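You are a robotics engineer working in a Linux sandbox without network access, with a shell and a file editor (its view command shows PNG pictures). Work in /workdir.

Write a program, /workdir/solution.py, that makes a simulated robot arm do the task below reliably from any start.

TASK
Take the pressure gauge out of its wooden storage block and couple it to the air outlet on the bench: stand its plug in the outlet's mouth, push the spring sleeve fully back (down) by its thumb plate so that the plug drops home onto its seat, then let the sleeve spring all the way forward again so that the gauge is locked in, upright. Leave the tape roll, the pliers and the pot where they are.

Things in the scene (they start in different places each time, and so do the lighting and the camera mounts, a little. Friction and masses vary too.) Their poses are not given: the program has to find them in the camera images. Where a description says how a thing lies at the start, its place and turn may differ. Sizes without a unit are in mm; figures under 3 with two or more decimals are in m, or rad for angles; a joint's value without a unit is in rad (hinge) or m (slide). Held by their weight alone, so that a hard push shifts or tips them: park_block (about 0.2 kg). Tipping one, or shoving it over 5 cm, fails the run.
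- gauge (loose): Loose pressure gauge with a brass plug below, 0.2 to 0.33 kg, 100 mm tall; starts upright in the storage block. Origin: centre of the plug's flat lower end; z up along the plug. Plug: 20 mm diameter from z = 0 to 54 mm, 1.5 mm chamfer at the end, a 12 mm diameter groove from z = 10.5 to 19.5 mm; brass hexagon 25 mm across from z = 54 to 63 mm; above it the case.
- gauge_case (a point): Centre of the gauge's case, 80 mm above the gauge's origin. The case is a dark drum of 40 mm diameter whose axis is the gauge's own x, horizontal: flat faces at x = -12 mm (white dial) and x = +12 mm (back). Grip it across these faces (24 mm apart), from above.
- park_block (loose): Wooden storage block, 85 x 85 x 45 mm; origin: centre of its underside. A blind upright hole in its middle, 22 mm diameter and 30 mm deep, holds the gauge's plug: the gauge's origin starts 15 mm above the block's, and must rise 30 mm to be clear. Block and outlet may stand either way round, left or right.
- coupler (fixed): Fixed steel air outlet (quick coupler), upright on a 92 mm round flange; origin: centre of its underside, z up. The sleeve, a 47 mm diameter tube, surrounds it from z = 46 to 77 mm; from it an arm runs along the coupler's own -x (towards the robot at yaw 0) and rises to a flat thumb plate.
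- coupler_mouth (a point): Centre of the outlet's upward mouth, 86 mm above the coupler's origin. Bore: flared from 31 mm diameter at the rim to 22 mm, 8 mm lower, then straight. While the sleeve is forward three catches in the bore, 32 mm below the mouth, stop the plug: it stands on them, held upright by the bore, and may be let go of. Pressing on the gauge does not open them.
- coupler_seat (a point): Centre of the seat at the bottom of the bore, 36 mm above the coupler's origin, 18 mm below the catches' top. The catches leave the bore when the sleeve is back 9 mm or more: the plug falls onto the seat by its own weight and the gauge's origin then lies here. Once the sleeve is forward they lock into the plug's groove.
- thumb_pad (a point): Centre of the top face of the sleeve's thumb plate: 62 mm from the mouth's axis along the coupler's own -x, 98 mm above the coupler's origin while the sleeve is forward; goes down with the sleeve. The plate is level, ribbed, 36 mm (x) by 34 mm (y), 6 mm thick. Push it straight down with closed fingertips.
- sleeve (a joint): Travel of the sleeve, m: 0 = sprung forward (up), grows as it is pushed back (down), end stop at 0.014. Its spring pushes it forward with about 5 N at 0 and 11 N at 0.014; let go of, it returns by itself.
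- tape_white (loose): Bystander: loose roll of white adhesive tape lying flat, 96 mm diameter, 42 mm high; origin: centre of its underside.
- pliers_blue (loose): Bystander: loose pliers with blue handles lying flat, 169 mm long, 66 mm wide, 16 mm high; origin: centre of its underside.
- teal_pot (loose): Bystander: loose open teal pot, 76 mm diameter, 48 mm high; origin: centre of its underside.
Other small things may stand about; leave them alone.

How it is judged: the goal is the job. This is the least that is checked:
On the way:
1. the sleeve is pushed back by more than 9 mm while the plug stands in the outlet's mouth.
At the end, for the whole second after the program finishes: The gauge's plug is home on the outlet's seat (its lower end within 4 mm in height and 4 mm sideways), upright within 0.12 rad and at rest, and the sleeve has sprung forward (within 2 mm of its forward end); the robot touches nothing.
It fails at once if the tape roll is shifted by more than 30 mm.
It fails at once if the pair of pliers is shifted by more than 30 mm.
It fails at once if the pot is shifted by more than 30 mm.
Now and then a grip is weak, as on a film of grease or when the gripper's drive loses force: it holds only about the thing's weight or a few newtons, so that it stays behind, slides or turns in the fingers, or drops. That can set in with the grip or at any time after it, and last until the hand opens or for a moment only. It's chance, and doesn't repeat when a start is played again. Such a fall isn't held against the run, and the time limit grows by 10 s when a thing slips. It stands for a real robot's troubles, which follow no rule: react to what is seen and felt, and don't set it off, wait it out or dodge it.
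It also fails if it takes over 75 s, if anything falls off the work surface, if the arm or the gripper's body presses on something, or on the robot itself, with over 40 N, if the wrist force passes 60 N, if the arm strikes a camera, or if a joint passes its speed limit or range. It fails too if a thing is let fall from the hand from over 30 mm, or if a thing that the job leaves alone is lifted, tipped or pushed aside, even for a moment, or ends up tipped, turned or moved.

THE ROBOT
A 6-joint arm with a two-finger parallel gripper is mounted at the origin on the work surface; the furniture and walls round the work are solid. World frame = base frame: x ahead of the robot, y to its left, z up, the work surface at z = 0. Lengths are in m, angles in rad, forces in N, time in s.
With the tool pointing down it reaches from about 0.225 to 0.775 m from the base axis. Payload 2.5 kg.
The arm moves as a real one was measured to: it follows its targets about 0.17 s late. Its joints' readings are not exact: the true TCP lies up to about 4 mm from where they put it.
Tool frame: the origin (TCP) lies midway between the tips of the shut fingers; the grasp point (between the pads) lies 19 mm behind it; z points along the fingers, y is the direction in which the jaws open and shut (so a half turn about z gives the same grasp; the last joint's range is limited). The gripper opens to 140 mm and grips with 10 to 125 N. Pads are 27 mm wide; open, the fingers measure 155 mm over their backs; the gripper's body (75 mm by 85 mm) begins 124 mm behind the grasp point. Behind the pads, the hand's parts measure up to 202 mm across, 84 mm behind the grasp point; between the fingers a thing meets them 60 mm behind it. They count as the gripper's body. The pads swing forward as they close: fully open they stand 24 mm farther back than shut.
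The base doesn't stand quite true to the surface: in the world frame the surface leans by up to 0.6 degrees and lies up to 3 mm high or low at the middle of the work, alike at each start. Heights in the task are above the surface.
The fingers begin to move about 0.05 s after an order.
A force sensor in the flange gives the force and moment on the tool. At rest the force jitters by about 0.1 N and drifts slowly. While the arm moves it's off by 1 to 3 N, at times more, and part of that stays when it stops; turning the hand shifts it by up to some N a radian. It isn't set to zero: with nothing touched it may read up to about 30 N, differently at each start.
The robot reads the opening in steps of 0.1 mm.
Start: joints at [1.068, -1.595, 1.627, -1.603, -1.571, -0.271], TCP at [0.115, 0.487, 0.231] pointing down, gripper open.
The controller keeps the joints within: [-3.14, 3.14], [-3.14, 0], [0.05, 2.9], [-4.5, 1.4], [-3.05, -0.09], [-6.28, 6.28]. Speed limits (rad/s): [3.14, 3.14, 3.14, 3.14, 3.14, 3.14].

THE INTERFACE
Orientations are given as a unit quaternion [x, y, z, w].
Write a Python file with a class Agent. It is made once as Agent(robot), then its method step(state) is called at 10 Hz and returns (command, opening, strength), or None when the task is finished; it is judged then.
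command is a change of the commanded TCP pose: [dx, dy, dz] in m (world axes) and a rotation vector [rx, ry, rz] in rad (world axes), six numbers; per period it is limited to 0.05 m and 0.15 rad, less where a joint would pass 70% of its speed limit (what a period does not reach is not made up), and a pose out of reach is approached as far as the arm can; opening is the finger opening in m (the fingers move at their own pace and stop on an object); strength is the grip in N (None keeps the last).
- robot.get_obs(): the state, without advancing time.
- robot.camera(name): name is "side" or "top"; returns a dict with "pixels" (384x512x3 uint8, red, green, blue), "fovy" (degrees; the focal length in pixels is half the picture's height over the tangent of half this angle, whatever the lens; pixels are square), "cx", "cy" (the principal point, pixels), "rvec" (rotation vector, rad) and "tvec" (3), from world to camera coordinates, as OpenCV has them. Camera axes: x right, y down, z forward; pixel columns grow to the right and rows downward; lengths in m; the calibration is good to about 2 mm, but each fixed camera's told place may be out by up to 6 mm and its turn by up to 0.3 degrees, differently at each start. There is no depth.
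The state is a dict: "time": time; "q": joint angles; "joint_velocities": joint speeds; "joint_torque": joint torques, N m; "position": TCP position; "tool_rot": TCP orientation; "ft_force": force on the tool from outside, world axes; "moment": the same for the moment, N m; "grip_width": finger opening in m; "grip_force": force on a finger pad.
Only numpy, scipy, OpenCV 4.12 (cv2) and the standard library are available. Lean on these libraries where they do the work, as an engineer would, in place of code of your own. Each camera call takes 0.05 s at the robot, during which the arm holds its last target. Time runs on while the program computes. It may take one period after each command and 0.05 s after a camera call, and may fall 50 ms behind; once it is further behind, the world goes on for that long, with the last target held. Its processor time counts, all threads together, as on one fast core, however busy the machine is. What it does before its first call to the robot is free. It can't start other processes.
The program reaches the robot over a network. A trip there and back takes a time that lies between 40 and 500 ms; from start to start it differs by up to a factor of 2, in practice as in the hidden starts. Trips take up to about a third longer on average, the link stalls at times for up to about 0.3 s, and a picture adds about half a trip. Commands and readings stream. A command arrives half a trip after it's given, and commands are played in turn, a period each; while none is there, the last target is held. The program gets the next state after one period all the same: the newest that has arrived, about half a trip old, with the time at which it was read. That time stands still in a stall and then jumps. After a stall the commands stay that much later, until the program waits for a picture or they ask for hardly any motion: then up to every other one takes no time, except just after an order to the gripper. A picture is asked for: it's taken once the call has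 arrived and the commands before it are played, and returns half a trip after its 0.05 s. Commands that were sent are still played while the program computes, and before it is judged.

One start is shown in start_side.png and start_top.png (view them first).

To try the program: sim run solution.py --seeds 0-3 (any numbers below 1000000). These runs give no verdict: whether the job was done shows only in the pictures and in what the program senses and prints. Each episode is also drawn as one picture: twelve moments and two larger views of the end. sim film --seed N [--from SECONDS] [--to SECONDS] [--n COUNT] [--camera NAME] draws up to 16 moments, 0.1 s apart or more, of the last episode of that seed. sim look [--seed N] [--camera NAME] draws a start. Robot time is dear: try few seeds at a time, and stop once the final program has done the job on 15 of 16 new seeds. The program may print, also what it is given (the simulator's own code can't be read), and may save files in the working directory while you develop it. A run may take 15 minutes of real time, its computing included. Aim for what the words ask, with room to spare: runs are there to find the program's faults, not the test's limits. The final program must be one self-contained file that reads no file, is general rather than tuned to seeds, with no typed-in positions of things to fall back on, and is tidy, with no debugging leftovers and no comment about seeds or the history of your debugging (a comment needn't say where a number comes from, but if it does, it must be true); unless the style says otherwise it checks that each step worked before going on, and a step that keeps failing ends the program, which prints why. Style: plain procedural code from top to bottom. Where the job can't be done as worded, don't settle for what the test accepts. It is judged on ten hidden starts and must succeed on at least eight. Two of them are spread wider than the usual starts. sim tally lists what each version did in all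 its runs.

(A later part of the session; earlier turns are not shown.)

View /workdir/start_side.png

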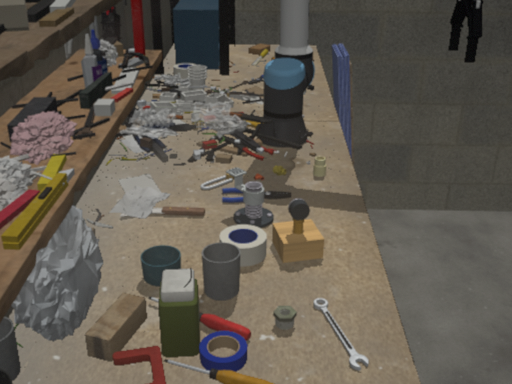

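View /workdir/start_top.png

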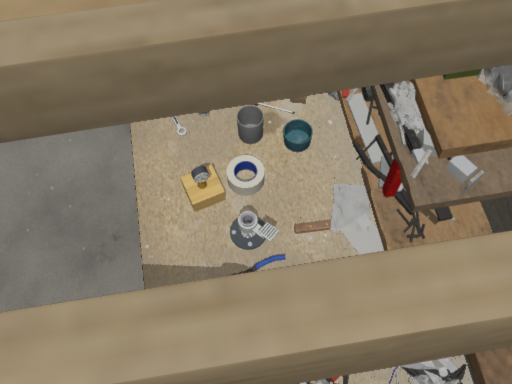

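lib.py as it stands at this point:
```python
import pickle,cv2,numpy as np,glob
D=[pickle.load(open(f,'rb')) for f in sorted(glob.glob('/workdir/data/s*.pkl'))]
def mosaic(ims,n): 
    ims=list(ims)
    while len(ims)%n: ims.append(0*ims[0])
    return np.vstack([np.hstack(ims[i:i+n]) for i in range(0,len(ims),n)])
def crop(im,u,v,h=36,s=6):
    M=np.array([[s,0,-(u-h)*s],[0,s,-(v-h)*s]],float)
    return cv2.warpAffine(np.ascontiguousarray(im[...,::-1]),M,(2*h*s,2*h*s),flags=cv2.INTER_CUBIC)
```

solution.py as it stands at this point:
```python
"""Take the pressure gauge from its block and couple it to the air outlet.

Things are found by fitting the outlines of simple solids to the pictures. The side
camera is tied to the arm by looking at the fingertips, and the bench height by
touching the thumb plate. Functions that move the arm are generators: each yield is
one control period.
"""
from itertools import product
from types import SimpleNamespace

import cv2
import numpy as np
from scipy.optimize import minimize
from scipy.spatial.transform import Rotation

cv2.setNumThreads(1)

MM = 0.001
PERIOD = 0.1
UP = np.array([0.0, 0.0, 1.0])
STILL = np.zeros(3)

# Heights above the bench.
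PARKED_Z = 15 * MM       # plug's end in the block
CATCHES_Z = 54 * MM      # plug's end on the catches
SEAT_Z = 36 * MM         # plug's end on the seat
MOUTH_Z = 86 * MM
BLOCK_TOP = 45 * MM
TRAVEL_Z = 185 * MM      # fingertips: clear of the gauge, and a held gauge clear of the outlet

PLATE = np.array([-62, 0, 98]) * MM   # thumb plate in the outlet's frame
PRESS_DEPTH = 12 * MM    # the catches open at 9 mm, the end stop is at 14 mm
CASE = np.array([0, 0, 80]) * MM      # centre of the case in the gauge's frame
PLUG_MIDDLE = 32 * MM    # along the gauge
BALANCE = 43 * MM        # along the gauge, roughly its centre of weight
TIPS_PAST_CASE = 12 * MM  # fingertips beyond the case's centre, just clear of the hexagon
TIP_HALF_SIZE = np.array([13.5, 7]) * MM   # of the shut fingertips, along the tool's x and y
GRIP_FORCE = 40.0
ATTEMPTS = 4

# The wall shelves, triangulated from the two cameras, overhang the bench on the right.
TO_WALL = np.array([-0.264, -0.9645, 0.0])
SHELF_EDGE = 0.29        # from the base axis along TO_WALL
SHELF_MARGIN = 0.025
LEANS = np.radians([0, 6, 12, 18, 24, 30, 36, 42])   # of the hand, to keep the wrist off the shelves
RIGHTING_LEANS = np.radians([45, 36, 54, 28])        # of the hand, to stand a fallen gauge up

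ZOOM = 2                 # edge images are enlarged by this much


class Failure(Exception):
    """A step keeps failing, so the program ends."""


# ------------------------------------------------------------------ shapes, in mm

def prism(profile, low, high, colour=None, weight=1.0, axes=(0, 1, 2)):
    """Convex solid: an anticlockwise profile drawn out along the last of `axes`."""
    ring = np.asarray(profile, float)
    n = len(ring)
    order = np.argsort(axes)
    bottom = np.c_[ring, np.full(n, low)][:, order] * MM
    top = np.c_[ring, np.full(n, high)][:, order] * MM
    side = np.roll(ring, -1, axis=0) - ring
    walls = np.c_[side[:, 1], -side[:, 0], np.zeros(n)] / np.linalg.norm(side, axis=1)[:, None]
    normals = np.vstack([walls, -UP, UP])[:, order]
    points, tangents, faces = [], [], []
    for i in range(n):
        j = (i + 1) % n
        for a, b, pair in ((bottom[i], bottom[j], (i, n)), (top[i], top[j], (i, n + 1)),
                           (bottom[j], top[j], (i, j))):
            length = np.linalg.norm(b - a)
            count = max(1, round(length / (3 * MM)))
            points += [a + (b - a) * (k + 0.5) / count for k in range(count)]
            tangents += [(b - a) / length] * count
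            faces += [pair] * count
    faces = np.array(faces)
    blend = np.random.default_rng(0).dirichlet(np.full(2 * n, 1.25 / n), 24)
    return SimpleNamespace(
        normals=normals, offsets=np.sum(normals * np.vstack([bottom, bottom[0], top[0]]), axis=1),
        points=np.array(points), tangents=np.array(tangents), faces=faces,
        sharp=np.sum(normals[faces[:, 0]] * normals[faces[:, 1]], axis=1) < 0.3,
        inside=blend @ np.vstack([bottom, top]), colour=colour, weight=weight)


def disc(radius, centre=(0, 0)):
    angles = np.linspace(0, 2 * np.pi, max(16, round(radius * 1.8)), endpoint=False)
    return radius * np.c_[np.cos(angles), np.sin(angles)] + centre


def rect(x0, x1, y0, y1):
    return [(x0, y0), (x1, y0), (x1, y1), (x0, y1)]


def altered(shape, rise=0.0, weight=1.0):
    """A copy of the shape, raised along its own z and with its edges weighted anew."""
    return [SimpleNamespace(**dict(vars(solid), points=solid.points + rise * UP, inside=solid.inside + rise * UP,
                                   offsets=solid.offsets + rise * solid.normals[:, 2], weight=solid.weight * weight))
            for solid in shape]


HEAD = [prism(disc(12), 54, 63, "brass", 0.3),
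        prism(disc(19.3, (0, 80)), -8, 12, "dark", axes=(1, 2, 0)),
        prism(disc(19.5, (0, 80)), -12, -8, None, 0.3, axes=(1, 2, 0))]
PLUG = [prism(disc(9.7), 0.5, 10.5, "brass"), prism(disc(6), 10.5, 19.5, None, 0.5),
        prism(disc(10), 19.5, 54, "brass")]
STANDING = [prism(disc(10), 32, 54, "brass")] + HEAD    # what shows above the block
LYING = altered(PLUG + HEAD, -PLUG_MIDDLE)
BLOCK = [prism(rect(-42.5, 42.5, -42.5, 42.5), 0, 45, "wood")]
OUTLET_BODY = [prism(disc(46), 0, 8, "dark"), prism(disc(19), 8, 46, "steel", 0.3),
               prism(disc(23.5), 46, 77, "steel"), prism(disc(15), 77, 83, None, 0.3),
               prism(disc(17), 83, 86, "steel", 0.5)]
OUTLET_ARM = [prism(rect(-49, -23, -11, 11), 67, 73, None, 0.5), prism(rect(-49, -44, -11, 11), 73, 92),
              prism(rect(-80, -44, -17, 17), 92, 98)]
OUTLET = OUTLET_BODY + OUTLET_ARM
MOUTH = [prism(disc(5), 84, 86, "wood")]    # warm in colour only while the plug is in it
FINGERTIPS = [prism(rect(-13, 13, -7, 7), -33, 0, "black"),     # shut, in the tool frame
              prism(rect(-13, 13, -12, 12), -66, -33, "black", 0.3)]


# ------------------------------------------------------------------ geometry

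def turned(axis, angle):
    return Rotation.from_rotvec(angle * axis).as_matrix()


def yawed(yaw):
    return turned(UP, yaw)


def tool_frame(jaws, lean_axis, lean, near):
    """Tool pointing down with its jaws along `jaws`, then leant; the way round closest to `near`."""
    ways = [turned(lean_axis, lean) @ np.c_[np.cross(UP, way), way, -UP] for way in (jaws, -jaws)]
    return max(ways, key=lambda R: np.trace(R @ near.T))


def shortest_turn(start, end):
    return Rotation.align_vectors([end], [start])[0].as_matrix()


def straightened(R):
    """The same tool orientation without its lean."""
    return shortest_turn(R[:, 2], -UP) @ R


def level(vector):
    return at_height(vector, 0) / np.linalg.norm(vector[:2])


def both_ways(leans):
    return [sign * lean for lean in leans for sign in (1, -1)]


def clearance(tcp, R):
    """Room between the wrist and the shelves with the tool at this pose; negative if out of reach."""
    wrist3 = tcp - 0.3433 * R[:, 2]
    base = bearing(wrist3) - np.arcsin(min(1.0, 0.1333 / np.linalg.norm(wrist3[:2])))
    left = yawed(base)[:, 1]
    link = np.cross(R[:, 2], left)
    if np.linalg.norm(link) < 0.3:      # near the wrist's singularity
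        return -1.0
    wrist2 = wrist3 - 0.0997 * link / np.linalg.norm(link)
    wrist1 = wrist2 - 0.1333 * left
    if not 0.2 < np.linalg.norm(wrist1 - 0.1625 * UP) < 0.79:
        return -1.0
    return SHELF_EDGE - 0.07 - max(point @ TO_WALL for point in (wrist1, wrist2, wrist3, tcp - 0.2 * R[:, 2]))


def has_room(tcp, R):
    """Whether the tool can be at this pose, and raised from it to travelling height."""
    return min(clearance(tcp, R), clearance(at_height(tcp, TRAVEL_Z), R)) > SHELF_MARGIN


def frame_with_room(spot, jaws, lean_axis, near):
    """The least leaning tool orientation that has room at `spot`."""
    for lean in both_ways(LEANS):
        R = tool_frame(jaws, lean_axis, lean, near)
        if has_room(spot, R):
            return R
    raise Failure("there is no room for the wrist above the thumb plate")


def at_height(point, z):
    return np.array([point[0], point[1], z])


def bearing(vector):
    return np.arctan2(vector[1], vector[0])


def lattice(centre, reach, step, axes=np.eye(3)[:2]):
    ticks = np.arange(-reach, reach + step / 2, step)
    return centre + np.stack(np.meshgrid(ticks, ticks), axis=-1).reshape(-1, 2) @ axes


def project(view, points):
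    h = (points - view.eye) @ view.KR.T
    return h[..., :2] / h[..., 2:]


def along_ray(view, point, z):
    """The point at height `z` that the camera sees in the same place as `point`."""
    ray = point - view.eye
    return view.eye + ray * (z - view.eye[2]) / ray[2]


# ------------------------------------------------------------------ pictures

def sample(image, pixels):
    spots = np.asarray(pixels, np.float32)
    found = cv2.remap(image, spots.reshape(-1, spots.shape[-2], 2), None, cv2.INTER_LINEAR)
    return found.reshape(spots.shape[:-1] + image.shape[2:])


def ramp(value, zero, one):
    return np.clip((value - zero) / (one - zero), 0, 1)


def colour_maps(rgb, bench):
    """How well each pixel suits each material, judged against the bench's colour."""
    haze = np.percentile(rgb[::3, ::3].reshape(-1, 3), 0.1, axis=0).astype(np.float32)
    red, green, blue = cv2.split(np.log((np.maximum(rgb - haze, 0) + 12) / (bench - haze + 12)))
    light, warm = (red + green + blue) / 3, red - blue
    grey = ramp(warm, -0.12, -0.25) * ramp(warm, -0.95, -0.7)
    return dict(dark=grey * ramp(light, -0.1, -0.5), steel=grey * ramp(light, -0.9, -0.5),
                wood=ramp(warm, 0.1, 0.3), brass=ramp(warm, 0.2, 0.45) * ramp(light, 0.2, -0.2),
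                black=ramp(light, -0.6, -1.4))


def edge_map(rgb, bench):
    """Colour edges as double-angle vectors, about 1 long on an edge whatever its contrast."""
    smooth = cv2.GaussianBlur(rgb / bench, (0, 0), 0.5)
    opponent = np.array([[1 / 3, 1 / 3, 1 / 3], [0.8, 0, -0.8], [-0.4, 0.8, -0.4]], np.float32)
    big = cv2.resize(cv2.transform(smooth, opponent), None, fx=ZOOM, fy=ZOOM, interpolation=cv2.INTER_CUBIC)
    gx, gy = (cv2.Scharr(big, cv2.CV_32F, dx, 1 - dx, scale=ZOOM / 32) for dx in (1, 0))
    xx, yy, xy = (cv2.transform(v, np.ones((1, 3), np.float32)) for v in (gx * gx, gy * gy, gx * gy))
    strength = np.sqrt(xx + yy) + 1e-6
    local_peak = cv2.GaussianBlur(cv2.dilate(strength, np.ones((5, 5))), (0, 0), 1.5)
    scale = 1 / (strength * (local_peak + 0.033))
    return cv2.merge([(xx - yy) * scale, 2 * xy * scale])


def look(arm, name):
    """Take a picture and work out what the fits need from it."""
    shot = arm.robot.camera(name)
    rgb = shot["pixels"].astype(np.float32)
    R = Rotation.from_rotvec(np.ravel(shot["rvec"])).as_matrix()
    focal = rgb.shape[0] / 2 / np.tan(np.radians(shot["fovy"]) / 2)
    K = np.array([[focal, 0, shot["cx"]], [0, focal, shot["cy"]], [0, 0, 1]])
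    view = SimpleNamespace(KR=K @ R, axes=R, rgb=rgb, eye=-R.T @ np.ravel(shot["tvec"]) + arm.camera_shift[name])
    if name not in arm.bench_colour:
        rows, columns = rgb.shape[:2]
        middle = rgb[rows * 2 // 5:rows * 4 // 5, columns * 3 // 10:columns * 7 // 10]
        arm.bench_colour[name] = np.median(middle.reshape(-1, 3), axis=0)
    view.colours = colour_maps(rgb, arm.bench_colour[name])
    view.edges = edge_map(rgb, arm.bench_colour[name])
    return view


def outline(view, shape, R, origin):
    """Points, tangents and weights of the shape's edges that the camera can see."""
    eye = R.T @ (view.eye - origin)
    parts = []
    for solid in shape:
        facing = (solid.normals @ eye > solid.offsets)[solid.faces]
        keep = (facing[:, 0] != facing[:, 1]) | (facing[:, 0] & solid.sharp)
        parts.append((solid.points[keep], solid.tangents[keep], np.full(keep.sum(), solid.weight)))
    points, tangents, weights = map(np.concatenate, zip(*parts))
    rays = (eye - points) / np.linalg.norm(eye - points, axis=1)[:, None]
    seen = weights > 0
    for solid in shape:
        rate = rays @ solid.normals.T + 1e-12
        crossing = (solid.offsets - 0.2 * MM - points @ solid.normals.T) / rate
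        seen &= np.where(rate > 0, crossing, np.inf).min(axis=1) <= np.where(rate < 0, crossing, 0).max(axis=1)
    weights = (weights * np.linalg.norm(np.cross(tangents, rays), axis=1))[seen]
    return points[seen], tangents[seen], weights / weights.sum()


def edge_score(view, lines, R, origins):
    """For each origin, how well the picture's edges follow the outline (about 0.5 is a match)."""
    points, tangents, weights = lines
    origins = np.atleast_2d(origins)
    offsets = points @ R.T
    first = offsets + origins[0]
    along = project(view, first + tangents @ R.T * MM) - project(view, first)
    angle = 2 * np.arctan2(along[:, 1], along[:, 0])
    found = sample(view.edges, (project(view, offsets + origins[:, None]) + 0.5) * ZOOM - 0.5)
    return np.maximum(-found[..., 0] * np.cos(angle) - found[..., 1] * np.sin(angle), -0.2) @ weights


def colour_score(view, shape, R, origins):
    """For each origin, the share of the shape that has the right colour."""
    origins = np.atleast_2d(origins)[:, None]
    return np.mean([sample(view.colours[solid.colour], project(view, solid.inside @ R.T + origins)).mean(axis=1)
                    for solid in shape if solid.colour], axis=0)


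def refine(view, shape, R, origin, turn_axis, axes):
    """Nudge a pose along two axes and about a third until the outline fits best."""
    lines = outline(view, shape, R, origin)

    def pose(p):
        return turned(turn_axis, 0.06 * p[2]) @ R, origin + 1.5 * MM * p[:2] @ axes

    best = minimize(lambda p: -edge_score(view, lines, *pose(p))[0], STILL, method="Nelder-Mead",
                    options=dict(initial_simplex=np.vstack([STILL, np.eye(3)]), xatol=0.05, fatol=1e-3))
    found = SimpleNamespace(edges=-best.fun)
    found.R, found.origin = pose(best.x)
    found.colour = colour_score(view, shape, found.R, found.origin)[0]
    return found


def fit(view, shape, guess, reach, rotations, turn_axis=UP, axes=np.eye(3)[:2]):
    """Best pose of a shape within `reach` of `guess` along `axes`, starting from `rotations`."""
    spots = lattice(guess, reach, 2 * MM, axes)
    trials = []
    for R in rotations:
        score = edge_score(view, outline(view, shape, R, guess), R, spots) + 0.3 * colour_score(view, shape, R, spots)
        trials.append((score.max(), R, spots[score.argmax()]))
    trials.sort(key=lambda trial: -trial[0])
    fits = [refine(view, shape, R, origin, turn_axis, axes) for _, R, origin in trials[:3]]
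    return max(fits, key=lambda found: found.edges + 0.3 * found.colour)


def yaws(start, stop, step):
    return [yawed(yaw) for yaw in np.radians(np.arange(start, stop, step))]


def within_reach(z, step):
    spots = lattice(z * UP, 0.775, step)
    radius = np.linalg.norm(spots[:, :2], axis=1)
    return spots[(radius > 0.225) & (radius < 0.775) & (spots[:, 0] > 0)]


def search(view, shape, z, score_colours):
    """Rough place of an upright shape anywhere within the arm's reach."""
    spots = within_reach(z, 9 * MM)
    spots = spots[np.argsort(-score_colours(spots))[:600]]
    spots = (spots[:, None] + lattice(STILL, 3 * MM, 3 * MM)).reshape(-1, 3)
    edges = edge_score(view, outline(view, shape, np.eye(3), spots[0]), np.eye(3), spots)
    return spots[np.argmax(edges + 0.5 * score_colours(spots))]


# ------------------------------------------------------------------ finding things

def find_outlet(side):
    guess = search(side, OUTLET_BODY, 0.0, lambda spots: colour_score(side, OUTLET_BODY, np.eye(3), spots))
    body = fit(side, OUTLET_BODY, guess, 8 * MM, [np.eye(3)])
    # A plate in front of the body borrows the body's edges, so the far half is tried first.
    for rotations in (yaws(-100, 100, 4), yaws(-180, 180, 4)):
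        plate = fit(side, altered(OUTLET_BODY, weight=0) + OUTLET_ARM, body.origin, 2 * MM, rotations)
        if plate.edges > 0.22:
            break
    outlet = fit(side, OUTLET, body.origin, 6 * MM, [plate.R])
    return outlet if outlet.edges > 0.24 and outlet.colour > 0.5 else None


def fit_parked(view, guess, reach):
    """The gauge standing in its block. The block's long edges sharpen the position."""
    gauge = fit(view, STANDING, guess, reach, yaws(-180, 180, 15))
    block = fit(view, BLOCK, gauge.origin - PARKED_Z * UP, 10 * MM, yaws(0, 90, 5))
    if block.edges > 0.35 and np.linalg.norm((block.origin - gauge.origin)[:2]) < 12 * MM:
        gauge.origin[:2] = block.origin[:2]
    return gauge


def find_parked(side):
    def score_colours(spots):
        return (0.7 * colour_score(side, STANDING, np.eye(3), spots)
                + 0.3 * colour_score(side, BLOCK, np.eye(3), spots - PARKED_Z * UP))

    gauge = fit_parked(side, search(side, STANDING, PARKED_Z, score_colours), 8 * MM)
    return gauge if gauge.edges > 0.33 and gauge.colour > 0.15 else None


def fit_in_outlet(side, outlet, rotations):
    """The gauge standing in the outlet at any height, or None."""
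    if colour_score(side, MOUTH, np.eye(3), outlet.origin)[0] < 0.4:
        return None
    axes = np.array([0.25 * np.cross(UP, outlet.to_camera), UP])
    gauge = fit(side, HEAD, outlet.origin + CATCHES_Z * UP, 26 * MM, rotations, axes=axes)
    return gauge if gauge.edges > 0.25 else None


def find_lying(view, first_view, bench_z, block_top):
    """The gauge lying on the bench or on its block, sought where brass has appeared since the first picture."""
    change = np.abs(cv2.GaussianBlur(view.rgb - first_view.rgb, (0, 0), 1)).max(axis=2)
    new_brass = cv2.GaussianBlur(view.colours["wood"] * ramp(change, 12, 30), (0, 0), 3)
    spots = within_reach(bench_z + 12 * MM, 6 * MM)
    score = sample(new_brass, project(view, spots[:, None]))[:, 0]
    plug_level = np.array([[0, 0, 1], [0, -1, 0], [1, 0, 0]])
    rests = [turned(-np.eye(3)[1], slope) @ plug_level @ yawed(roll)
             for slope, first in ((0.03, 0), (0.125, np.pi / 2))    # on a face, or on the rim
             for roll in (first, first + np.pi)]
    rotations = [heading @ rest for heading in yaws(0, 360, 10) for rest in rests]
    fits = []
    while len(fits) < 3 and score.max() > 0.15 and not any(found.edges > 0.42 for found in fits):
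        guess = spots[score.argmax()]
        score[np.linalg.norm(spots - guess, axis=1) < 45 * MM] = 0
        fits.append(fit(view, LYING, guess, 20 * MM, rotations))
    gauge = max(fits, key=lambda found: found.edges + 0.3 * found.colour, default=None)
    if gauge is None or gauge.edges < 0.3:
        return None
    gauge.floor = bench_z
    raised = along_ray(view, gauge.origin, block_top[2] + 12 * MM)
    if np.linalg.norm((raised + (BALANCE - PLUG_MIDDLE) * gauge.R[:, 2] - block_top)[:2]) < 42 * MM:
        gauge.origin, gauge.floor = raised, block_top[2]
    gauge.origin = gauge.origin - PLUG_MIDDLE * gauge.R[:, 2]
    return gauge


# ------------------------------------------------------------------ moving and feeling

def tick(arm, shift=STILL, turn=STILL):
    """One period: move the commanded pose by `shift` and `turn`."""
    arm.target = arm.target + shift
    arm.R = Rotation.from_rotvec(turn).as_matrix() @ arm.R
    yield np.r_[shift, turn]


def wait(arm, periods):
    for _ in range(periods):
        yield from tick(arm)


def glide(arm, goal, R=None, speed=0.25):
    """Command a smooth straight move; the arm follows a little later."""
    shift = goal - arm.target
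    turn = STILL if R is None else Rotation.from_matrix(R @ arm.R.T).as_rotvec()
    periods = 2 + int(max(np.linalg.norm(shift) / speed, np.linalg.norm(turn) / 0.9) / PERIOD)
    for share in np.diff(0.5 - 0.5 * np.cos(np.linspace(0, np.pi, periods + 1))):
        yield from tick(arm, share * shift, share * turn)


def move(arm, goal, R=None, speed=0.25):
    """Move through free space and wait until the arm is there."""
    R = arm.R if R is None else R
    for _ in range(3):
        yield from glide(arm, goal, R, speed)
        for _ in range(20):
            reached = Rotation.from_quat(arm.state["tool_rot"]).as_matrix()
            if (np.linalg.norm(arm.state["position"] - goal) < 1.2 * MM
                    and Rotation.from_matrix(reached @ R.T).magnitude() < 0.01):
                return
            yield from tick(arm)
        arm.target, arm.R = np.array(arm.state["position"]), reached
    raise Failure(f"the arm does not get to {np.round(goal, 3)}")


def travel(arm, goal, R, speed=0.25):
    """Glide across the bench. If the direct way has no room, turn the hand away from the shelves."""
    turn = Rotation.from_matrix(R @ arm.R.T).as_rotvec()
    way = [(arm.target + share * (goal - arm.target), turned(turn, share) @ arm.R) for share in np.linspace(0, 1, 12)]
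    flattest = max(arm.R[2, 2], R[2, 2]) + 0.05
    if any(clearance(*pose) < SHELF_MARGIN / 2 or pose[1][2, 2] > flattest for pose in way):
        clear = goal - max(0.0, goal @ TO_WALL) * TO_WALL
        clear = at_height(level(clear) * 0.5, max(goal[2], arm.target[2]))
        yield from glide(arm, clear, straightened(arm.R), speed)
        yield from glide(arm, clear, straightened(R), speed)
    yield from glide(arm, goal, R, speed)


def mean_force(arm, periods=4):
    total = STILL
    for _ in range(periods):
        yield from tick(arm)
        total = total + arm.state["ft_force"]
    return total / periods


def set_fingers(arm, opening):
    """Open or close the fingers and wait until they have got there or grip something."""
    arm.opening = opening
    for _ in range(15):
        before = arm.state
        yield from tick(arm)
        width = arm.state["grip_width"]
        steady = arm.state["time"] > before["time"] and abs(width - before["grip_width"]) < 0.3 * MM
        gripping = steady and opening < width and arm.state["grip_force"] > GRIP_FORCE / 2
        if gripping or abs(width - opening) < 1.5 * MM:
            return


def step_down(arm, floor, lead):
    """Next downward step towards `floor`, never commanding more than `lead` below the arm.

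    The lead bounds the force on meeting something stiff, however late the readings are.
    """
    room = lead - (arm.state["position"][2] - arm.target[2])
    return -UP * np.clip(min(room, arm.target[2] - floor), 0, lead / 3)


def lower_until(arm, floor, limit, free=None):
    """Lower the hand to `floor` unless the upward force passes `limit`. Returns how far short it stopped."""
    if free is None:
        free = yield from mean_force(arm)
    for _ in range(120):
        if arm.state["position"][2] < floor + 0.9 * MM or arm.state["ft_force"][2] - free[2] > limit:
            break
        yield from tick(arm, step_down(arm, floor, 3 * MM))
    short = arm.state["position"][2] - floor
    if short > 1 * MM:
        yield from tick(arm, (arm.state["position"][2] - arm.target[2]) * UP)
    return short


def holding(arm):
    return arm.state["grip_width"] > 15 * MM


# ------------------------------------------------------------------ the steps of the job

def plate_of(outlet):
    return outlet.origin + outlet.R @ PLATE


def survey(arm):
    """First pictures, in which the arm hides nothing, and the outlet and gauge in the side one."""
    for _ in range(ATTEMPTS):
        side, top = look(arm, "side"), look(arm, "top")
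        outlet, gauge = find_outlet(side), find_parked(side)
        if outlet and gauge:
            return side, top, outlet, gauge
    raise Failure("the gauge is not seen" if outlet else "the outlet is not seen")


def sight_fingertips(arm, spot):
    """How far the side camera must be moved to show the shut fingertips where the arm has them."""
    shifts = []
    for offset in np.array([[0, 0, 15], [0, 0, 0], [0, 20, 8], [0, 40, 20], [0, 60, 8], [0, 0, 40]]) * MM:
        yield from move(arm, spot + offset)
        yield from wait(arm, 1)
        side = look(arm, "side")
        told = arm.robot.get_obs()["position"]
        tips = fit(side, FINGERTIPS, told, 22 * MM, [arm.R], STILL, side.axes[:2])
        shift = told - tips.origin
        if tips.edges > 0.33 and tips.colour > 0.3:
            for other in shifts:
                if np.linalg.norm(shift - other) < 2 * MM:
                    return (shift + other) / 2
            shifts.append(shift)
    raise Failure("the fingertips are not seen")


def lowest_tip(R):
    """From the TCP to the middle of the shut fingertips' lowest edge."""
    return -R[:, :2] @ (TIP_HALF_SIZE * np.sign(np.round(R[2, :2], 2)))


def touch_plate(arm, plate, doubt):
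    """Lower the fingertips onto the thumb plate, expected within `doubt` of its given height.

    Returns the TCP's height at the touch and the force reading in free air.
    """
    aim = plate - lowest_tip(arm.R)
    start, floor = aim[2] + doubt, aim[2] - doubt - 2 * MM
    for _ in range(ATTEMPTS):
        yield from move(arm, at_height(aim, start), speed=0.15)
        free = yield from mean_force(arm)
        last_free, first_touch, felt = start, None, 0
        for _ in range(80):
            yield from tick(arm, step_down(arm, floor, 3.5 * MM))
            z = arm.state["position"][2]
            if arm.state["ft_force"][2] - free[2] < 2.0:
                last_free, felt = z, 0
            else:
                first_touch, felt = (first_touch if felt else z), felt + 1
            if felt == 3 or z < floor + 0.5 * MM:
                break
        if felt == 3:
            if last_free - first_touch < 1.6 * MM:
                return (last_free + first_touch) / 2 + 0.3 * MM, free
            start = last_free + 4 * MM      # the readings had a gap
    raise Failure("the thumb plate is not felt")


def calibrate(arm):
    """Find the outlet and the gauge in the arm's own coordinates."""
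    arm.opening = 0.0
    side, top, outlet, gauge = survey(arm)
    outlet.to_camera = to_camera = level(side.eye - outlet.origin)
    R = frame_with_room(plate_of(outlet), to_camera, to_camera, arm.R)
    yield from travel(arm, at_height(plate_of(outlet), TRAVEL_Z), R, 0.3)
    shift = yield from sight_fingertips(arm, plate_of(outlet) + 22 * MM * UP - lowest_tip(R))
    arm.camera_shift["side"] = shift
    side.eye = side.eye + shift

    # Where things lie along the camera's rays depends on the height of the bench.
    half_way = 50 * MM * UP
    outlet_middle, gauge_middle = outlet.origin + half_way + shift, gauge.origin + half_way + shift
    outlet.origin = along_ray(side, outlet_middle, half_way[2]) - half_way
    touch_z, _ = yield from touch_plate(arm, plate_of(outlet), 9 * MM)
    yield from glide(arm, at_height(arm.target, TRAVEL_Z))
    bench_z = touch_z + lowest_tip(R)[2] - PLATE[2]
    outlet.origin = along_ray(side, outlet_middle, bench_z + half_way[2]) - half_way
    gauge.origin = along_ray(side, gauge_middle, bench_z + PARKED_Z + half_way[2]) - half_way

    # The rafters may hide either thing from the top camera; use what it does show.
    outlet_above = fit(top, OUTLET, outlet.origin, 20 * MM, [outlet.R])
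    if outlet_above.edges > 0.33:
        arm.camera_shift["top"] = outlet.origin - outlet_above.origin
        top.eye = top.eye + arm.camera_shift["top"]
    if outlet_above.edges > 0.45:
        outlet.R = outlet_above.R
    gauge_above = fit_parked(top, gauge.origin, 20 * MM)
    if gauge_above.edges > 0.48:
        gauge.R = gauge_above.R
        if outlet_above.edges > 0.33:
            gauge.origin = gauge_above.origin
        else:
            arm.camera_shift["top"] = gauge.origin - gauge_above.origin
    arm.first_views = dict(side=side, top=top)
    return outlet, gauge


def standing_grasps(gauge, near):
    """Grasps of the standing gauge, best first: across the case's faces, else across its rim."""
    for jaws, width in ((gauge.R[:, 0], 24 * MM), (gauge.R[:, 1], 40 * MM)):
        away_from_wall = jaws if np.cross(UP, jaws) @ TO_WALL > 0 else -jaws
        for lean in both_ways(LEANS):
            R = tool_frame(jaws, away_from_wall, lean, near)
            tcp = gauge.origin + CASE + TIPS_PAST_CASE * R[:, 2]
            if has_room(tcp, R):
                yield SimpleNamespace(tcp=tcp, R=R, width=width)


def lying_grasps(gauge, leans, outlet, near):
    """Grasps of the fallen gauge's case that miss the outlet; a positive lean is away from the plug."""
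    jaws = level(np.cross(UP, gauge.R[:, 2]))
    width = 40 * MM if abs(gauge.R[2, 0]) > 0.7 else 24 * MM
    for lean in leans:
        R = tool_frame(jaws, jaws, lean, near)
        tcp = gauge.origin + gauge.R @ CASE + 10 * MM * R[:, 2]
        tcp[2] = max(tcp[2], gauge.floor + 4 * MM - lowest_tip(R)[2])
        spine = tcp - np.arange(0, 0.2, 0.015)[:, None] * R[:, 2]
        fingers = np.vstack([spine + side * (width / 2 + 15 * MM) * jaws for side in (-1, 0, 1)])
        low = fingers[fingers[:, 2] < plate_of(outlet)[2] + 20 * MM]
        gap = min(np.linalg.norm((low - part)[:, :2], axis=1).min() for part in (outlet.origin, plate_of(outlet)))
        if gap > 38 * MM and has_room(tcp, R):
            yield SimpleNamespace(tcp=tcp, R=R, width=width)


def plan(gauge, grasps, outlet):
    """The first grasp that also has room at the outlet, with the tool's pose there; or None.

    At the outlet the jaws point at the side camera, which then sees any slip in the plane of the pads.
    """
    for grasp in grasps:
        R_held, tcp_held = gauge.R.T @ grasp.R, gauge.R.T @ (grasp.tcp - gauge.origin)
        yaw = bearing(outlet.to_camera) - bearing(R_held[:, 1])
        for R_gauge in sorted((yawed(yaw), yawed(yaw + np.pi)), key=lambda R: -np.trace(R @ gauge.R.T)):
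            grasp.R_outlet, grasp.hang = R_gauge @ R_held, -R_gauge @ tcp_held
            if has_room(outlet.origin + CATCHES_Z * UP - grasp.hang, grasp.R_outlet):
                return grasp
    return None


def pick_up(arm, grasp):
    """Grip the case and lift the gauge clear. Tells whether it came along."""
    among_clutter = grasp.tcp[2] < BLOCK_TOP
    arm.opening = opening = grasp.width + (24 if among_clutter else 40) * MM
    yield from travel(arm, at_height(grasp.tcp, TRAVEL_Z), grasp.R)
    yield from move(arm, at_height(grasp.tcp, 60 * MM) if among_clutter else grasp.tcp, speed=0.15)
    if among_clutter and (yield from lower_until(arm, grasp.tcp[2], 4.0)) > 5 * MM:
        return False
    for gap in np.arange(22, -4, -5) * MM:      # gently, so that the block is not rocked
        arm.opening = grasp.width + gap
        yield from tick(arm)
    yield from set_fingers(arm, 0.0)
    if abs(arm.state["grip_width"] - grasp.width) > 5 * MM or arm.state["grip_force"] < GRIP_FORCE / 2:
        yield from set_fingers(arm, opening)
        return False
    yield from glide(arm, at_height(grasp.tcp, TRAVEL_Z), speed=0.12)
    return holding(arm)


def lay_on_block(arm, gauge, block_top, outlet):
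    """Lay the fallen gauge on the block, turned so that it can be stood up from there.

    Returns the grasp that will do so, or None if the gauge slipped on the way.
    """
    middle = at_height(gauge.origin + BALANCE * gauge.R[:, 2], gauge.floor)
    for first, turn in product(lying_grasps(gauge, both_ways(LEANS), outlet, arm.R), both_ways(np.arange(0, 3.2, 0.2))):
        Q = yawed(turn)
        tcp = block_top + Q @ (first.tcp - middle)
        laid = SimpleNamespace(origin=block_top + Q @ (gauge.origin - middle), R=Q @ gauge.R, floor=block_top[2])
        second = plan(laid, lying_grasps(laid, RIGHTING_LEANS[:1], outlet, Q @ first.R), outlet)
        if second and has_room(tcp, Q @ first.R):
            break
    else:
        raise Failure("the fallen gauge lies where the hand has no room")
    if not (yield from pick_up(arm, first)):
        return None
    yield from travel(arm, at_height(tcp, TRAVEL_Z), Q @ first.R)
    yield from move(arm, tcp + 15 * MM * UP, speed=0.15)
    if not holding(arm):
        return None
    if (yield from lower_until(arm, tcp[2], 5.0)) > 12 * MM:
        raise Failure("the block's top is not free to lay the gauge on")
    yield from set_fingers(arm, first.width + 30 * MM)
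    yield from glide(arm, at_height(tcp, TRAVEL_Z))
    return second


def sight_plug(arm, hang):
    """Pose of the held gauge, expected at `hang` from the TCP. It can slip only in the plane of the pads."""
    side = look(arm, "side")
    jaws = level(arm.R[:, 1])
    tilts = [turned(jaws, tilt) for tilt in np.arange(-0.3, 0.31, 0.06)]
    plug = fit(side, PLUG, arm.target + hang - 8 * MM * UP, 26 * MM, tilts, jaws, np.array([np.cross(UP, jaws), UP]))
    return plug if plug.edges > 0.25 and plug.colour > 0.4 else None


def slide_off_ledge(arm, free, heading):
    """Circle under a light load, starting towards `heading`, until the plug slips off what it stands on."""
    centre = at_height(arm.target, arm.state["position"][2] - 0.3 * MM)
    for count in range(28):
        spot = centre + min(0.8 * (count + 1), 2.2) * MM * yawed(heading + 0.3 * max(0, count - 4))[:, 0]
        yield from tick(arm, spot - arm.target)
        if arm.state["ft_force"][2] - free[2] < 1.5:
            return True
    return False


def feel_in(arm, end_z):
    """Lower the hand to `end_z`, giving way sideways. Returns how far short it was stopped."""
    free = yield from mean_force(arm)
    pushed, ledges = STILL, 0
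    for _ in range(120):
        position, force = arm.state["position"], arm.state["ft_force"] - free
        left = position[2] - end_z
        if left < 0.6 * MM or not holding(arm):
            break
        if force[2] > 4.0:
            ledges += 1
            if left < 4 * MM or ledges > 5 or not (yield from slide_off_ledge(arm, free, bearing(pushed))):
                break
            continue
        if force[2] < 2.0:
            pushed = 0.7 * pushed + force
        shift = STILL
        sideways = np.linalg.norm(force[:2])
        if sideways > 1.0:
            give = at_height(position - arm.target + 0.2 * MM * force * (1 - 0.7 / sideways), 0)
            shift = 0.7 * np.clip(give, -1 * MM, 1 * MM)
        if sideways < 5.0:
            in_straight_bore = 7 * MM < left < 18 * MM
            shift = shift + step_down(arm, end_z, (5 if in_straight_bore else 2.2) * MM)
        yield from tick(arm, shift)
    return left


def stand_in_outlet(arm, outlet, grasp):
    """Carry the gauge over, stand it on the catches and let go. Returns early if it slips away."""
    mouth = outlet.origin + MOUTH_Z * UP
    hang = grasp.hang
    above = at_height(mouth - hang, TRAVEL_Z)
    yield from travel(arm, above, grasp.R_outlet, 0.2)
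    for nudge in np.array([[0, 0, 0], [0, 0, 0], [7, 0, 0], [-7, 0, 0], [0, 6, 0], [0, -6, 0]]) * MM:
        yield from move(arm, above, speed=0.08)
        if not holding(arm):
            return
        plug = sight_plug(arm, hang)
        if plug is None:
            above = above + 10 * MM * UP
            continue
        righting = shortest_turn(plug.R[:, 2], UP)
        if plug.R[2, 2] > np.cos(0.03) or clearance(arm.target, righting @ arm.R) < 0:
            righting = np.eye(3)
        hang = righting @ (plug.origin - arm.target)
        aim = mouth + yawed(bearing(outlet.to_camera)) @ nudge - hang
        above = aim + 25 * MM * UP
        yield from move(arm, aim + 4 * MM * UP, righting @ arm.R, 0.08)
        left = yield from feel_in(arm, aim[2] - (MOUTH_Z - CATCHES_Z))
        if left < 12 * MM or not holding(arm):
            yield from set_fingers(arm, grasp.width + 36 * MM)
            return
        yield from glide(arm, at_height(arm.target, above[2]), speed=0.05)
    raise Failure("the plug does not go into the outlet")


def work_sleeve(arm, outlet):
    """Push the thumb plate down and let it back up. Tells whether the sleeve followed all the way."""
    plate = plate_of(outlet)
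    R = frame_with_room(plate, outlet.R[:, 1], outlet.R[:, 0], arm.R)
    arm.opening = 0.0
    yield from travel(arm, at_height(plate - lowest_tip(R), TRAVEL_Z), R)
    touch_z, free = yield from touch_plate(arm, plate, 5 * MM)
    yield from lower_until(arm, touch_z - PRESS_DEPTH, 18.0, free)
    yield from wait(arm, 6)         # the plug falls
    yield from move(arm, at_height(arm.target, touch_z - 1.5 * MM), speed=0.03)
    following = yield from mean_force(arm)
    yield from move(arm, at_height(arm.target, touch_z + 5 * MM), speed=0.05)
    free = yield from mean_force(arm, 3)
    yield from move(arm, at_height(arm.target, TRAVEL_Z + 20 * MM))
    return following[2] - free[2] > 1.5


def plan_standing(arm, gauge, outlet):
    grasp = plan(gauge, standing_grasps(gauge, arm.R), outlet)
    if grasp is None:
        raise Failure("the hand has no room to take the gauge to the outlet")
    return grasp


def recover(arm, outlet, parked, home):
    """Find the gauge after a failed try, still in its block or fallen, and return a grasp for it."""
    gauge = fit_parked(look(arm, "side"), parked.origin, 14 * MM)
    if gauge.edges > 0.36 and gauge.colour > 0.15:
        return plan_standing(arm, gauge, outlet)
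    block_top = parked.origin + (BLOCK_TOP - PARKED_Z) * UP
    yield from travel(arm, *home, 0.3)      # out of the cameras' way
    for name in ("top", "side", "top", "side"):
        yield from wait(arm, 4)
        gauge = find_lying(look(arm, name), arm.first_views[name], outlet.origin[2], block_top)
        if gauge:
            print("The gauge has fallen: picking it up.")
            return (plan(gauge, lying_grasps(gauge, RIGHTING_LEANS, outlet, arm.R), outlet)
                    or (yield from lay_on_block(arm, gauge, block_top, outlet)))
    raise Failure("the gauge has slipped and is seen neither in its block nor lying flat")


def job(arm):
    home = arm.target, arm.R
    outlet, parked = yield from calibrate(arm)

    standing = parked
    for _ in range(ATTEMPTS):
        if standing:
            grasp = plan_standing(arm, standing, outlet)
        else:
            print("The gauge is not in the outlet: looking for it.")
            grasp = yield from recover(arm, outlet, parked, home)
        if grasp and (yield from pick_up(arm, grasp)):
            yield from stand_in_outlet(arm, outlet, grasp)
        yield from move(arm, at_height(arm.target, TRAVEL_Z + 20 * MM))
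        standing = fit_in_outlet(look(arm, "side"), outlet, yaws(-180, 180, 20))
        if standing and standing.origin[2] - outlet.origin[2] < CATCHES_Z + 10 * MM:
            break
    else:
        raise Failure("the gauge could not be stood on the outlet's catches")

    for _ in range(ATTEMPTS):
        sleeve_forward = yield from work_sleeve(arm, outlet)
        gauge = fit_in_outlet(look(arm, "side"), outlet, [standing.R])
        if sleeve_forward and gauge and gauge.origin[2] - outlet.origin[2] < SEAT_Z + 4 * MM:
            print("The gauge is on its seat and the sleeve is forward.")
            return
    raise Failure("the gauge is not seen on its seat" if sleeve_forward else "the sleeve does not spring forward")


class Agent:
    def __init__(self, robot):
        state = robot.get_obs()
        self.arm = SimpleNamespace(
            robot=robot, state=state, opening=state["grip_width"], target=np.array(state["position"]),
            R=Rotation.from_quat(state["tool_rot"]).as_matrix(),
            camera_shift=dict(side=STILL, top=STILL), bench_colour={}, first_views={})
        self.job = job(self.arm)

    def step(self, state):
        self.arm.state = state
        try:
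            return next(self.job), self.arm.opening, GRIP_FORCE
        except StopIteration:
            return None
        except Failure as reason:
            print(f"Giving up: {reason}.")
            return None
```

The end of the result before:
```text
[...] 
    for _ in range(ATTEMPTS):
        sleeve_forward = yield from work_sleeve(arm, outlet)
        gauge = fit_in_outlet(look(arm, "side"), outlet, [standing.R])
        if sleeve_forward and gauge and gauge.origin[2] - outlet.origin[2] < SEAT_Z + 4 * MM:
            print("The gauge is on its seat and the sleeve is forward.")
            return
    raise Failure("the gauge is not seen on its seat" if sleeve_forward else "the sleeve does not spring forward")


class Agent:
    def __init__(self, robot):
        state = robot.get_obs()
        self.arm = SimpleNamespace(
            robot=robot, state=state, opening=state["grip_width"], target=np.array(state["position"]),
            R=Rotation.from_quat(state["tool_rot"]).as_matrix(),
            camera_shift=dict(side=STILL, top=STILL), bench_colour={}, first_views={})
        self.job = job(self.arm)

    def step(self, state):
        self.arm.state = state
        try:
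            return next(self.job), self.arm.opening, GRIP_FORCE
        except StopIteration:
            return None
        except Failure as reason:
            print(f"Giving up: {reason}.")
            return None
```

```bash
cd /workdir; python3 - <<'E'
for fn in ('solution.py','solution_dev.py'):
    s=open(fn).read()
    def rep(a,b):
        global s
        assert a in s,a
        s=s.replace(a,b)
    rep('"wood"','"warm"'); rep('wood=ramp','warm=ramp')
    a=s.index("def at_height"); b=s.index("def lattice"); blk=s[a:b]; s=s[:a]+s[b:]
    rep("def turned(",blk+"def turned(")
    rep("    wrist3 = tcp - 0.3433 * R[:, 2]\n","    # The lengths are a UR5e's, which match this arm's joint readings; 0.07 is a joint's housing.\n    wrist3 = tcp - 0.3433 * R[:, 2]\n")
    rep("HEAD = [prism","# Sizes that the task does not give are estimated from the pictures.\nHEAD = [prism")
    rep("def both_ways(leans):\n    return [sign * lean for lean in leans","def both_ways(angles):\n    return [sign * angle for angle in angles")
    rep("MM   # thumb plate in","MM   # thumb plate in")
    rep("SHELF_MARGIN = 0.025\n","SHELF_MARGIN = 0.025\n")
    rep("The gauge standing in the outlet at any height, or None.","The gauge standing in the outlet at whatever height, or None.")
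    open(fn,'w').write(s)
E
python3 -m pyflakes solution.py 2>&1 | head; sim run solution.py --seeds 200-207
```

```text
seed 200: ran (34.68 s, 0.55 s of it while the program computed)
  peaks (forces smoothed over 0.04 s; joint_speed as a share of its limit): {'wrist_N': 9.01, 'joint_speed': 0.41}
  printed:
    The gauge is on its seat and the sleeve is forward.
seed 201: ran (35.22 s, 0.62 s of it while the program computed)
  peaks (forces smoothed over 0.04 s; joint_speed as a share of its limit): {'wrist_N': 8.86, 'joint_speed': 0.37}
  printed:
    The gauge is on its seat and the sleeve is forward.
seed 202: ran (37.68 s, 0.58 s of it while the program computed)
  peaks (forces smoothed over 0.04 s; joint_speed as a share of its limit): {'wrist_N': 17.41, 'joint_speed': 0.5}
  printed:
    The gauge is on its seat and the sleeve is forward.
seed 203: ran (36.12 s, 0.6 s of it while the program computed)
  peaks (forces smoothed over 0.04 s; joint_speed as a share of its limit): {'wrist_N': 8.83, 'joint_speed': 0.38}
  printed:
    The gauge is on its seat and the sleeve is forward.
seed 204: ran (33.96 s, 0.46 s of it while the program computed)
  peaks (forces smoothed over 0.04 s; joint_speed as a share of its limit): {'wrist_N': 9.02, 'joint_speed': 0.41}
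  printed:
    The gauge is on its seat and the sleeve is forward.
seed 205: ran (36.97 s, 0.46 s of it while the program computed)
  peaks (forces smoothed over 0.04 s; joint_speed as a share of its limit): {'wrist_N': 9.1, 'joint_speed': 0.48}
  printed:
    The gauge is on its seat and the sleeve is forward.
seed 206: ran (36.67 s, 0.53 s of it while the program computed)
  peaks (forces smoothed over 0.04 s; joint_speed as a share of its limit): {'wrist_N': 8.8, 'joint_speed': 0.49}
  printed:
    The gauge is on its seat and the sleeve is forward.
seed 207: ran (33.67 s, 0.66 s of it while the program computed)
  peaks (forces smoothed over 0.04 s; joint_speed as a share of its limit): {'wrist_N': 8.94, 'joint_speed': 0.4}
  printed:
    The gauge is on its seat and the sleeve is forward.
seed 200 drawn, picture: /workdir/pics/film_122_200.png
seed 201 drawn, picture: /workdir/pics/film_122_201.png
seed 202 drawn, picture: /workdir/pics/film_122_202.png
seed 203 drawn, picture: /workdir/pics/film_122_203.png
seed 204 drawn, picture: /workdir/pics/film_122_204.png
seed 205 drawn, picture: /workdir/pics/film_122_205.png
seed 206 drawn, picture: /workdir/pics/film_122_206.png
seed 207 drawn, picture: /workdir/pics/film_122_207.png
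8 run
```

```bash
cd /workdir; sim run solution.py --seeds 208-215 | grep -v drawn; python3 - <<'E'
import cv2,glob,numpy as np
from lib import mosaic
ims=[]
for s in range(200,216):
    im=cv2.imread(sorted(glob.glob(f'pics/film_*_{s}.png'))[-1]); c=cv2.resize(im[675+150:675+360,600+120:600+500],None,fx=1.15,fy=1.15,interpolation=cv2.INTER_CUBIC); cv2.putText(c,str(s),(4,16),0,.55,(0,255,255),2); ims.append(c)
cv2.imwrite('z.png',mosaic(ims,4))
E
```

View /workdir/z.png

```text
seed 208: ran (32.82 s, 0.57 s of it while the program computed)
  peaks (forces smoothed over 0.04 s; joint_speed as a share of its limit): {'wrist_N': 9.2, 'joint_speed': 0.38}
  printed:
    The gauge is on its seat and the sleeve is forward.
seed 209: ran (35.36 s, 0.59 s of it while the program computed)
  peaks (forces smoothed over 0.04 s; joint_speed as a share of its limit): {'wrist_N': 9.07, 'joint_speed': 0.42}
  printed:
    The gauge is on its seat and the sleeve is forward.
seed 210: ran (35.77 s, 0.58 s of it while the program computed)
  peaks (forces smoothed over 0.04 s; joint_speed as a share of its limit): {'wrist_N': 8.91, 'joint_speed': 0.39}
  printed:
    The gauge is on its seat and the sleeve is forward.
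seed 211: ran (34.03 s, 0.62 s of it while the program computed)
  peaks (forces smoothed over 0.04 s; joint_speed as a share of its limit): {'wrist_N': 8.94, 'joint_speed': 0.46}
  printed:
    The gauge is on its seat and the sleeve is forward.
seed 212: ran (35.73 s, 0.6 s of it while the program computed)
  peaks (forces smoothed over 0.04 s; joint_speed as a share of its limit): {'wrist_N': 9.11, 'joint_speed': 0.38}
  printed:
    The gauge is on its seat and the sleeve is forward.
seed 213: ran (37.33 s, 0.63 s of it while the program computed)
  peaks (forces smoothed over 0.04 s; joint_speed as a share of its limit): {'wrist_N': 11.44, 'joint_speed': 0.48}
  printed:
    The gauge is on its seat and the sleeve is forward.
seed 214: ran (40.57 s, 0.65 s of it while the program computed)
  peaks (forces smoothed over 0.04 s; joint_speed as a share of its limit): {'wrist_N': 19.16, 'joint_speed': 0.43}
  printed:
    The gauge is not in the outlet: looking for it.
    The gauge is on its seat and the sleeve is forward.
seed 215: ran (32.22 s, 0.43 s of it while the program computed)
  peaks (forces smoothed over 0.04 s; joint_speed as a share of its limit): {'wrist_N': 9.1, 'joint_speed': 0.41}
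  printed:
    The gauge is on its seat and the sleeve is forward.
8 run
```

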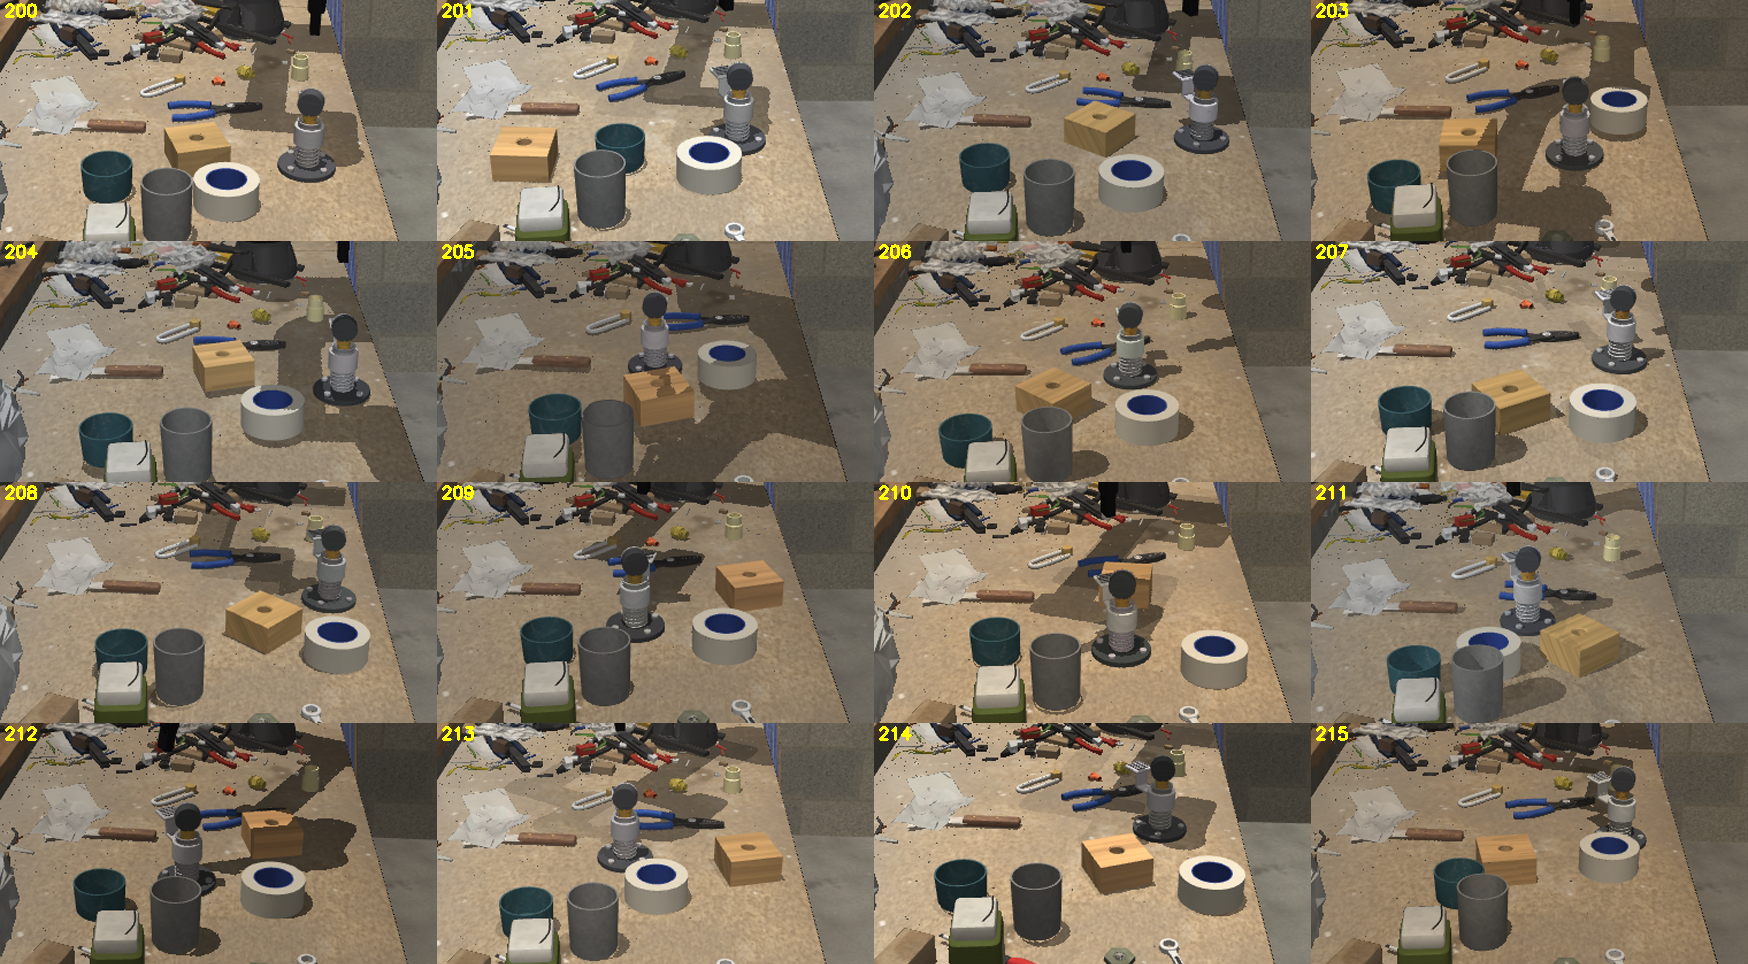

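```bash
cd /workdir; sim film --seed 214 --from 10.5 --to 20 --n 16; sim tally; grep -n "DEV\|seed\|open(" solution.py; ls -t pics | head -1
```

```text
picture: /workdir/pics/part_0_214.png
version 1, cap.py: 2 runs, on seeds 0-1; peak wrist force 0 N, highest fall 0 mm, largest shift of a thing to be left alone 0 mm
version 2, cap.py: 80 runs, on seeds 0-39,100-139; peak wrist force 0 N, highest fall 0 mm, largest shift of a thing to be left alone 0 mm
version 3, ex.py: 1 runs, on seeds 5; peak wrist force 61 N, highest fall 0 mm, largest shift of a thing to be left alone 0 mm
version 4, ex.py: 1 runs, on seeds 5; peak wrist force 34 N, highest fall 0 mm, largest shift of a thing to be left alone 1 mm
version 5, dev.py: 3 runs, on seeds 0-2; peak wrist force 13 N, highest fall 4 mm, largest shift of a thing to be left alone 0 mm
version 6, dev.py: 4 runs, on seeds 0,10,14,31; peak wrist force 9 N, highest fall 8 mm, largest shift of a thing to be left alone 1 mm
version 7, dev.py: 8 runs, on seeds 3-4,7,10-11,14,31,36; peak wrist force 9 N, highest fall 9 mm, largest shift of a thing to be left alone 9 mm
version 8, dev.py: 4 runs, on seeds 40-43; peak wrist force 5 N, highest fall 3 mm, largest shift of a thing to be left alone 5 mm
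version 9, dev.py: 4 runs, on seeds 40-43; peak wrist force 18 N, highest fall 8 mm, largest shift of a thing to be left alone 2 mm
version 10, dev.py: 3 runs, on seeds 35,41,44; peak wrist force 16 N, highest fall 0 mm, largest shift of a thing to be left alone 0 mm
version 11, dev.py: 4 runs, on seeds 11,103,117,137; peak wrist force 9 N, highest fall 9 mm, largest shift of a thing to be left alone 1 mm
version 12, solution.py as it stands: 16 runs, on seeds 200-215; peak wrist force 19 N, highest fall 9 mm, largest shift of a thing to be left alone 1 mm
part_0_214.png
```

View /workdir/pics/part_0_214.png

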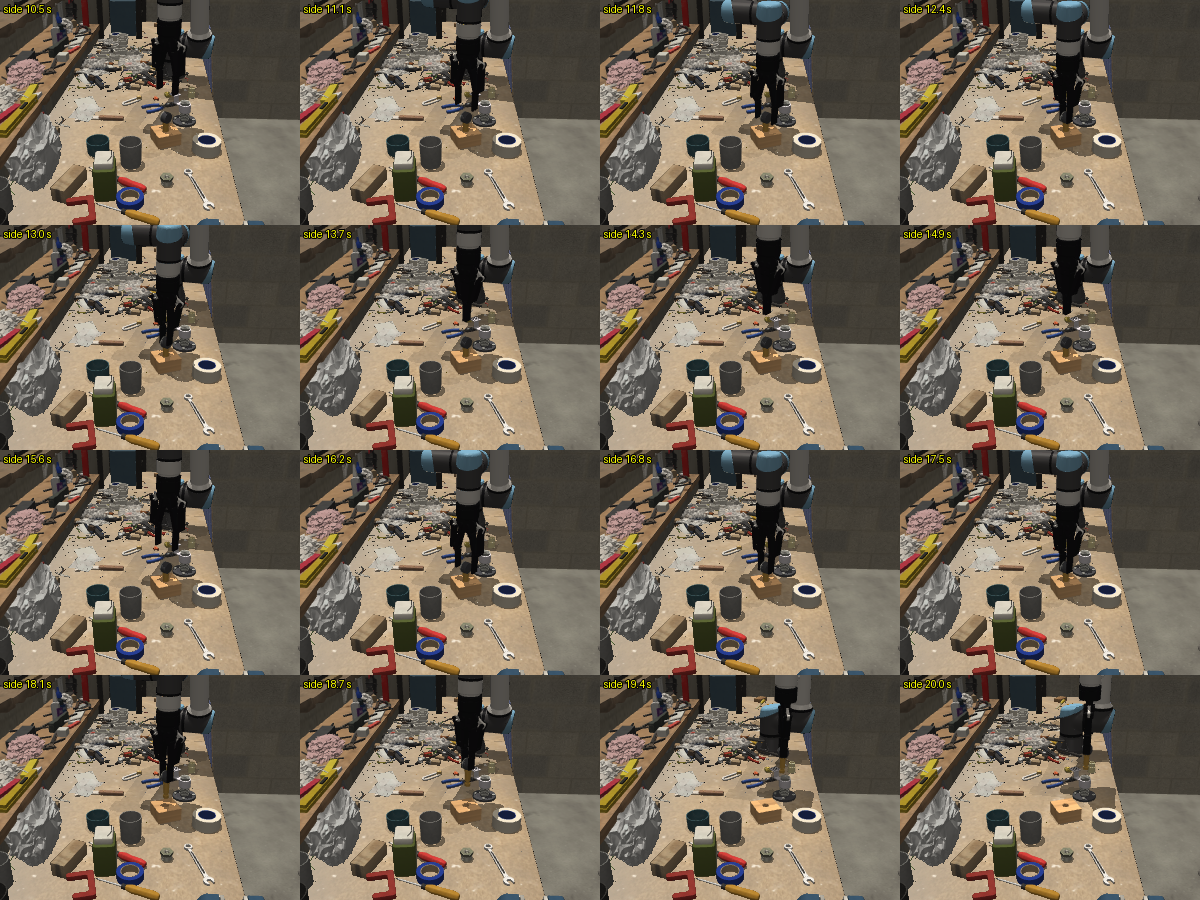

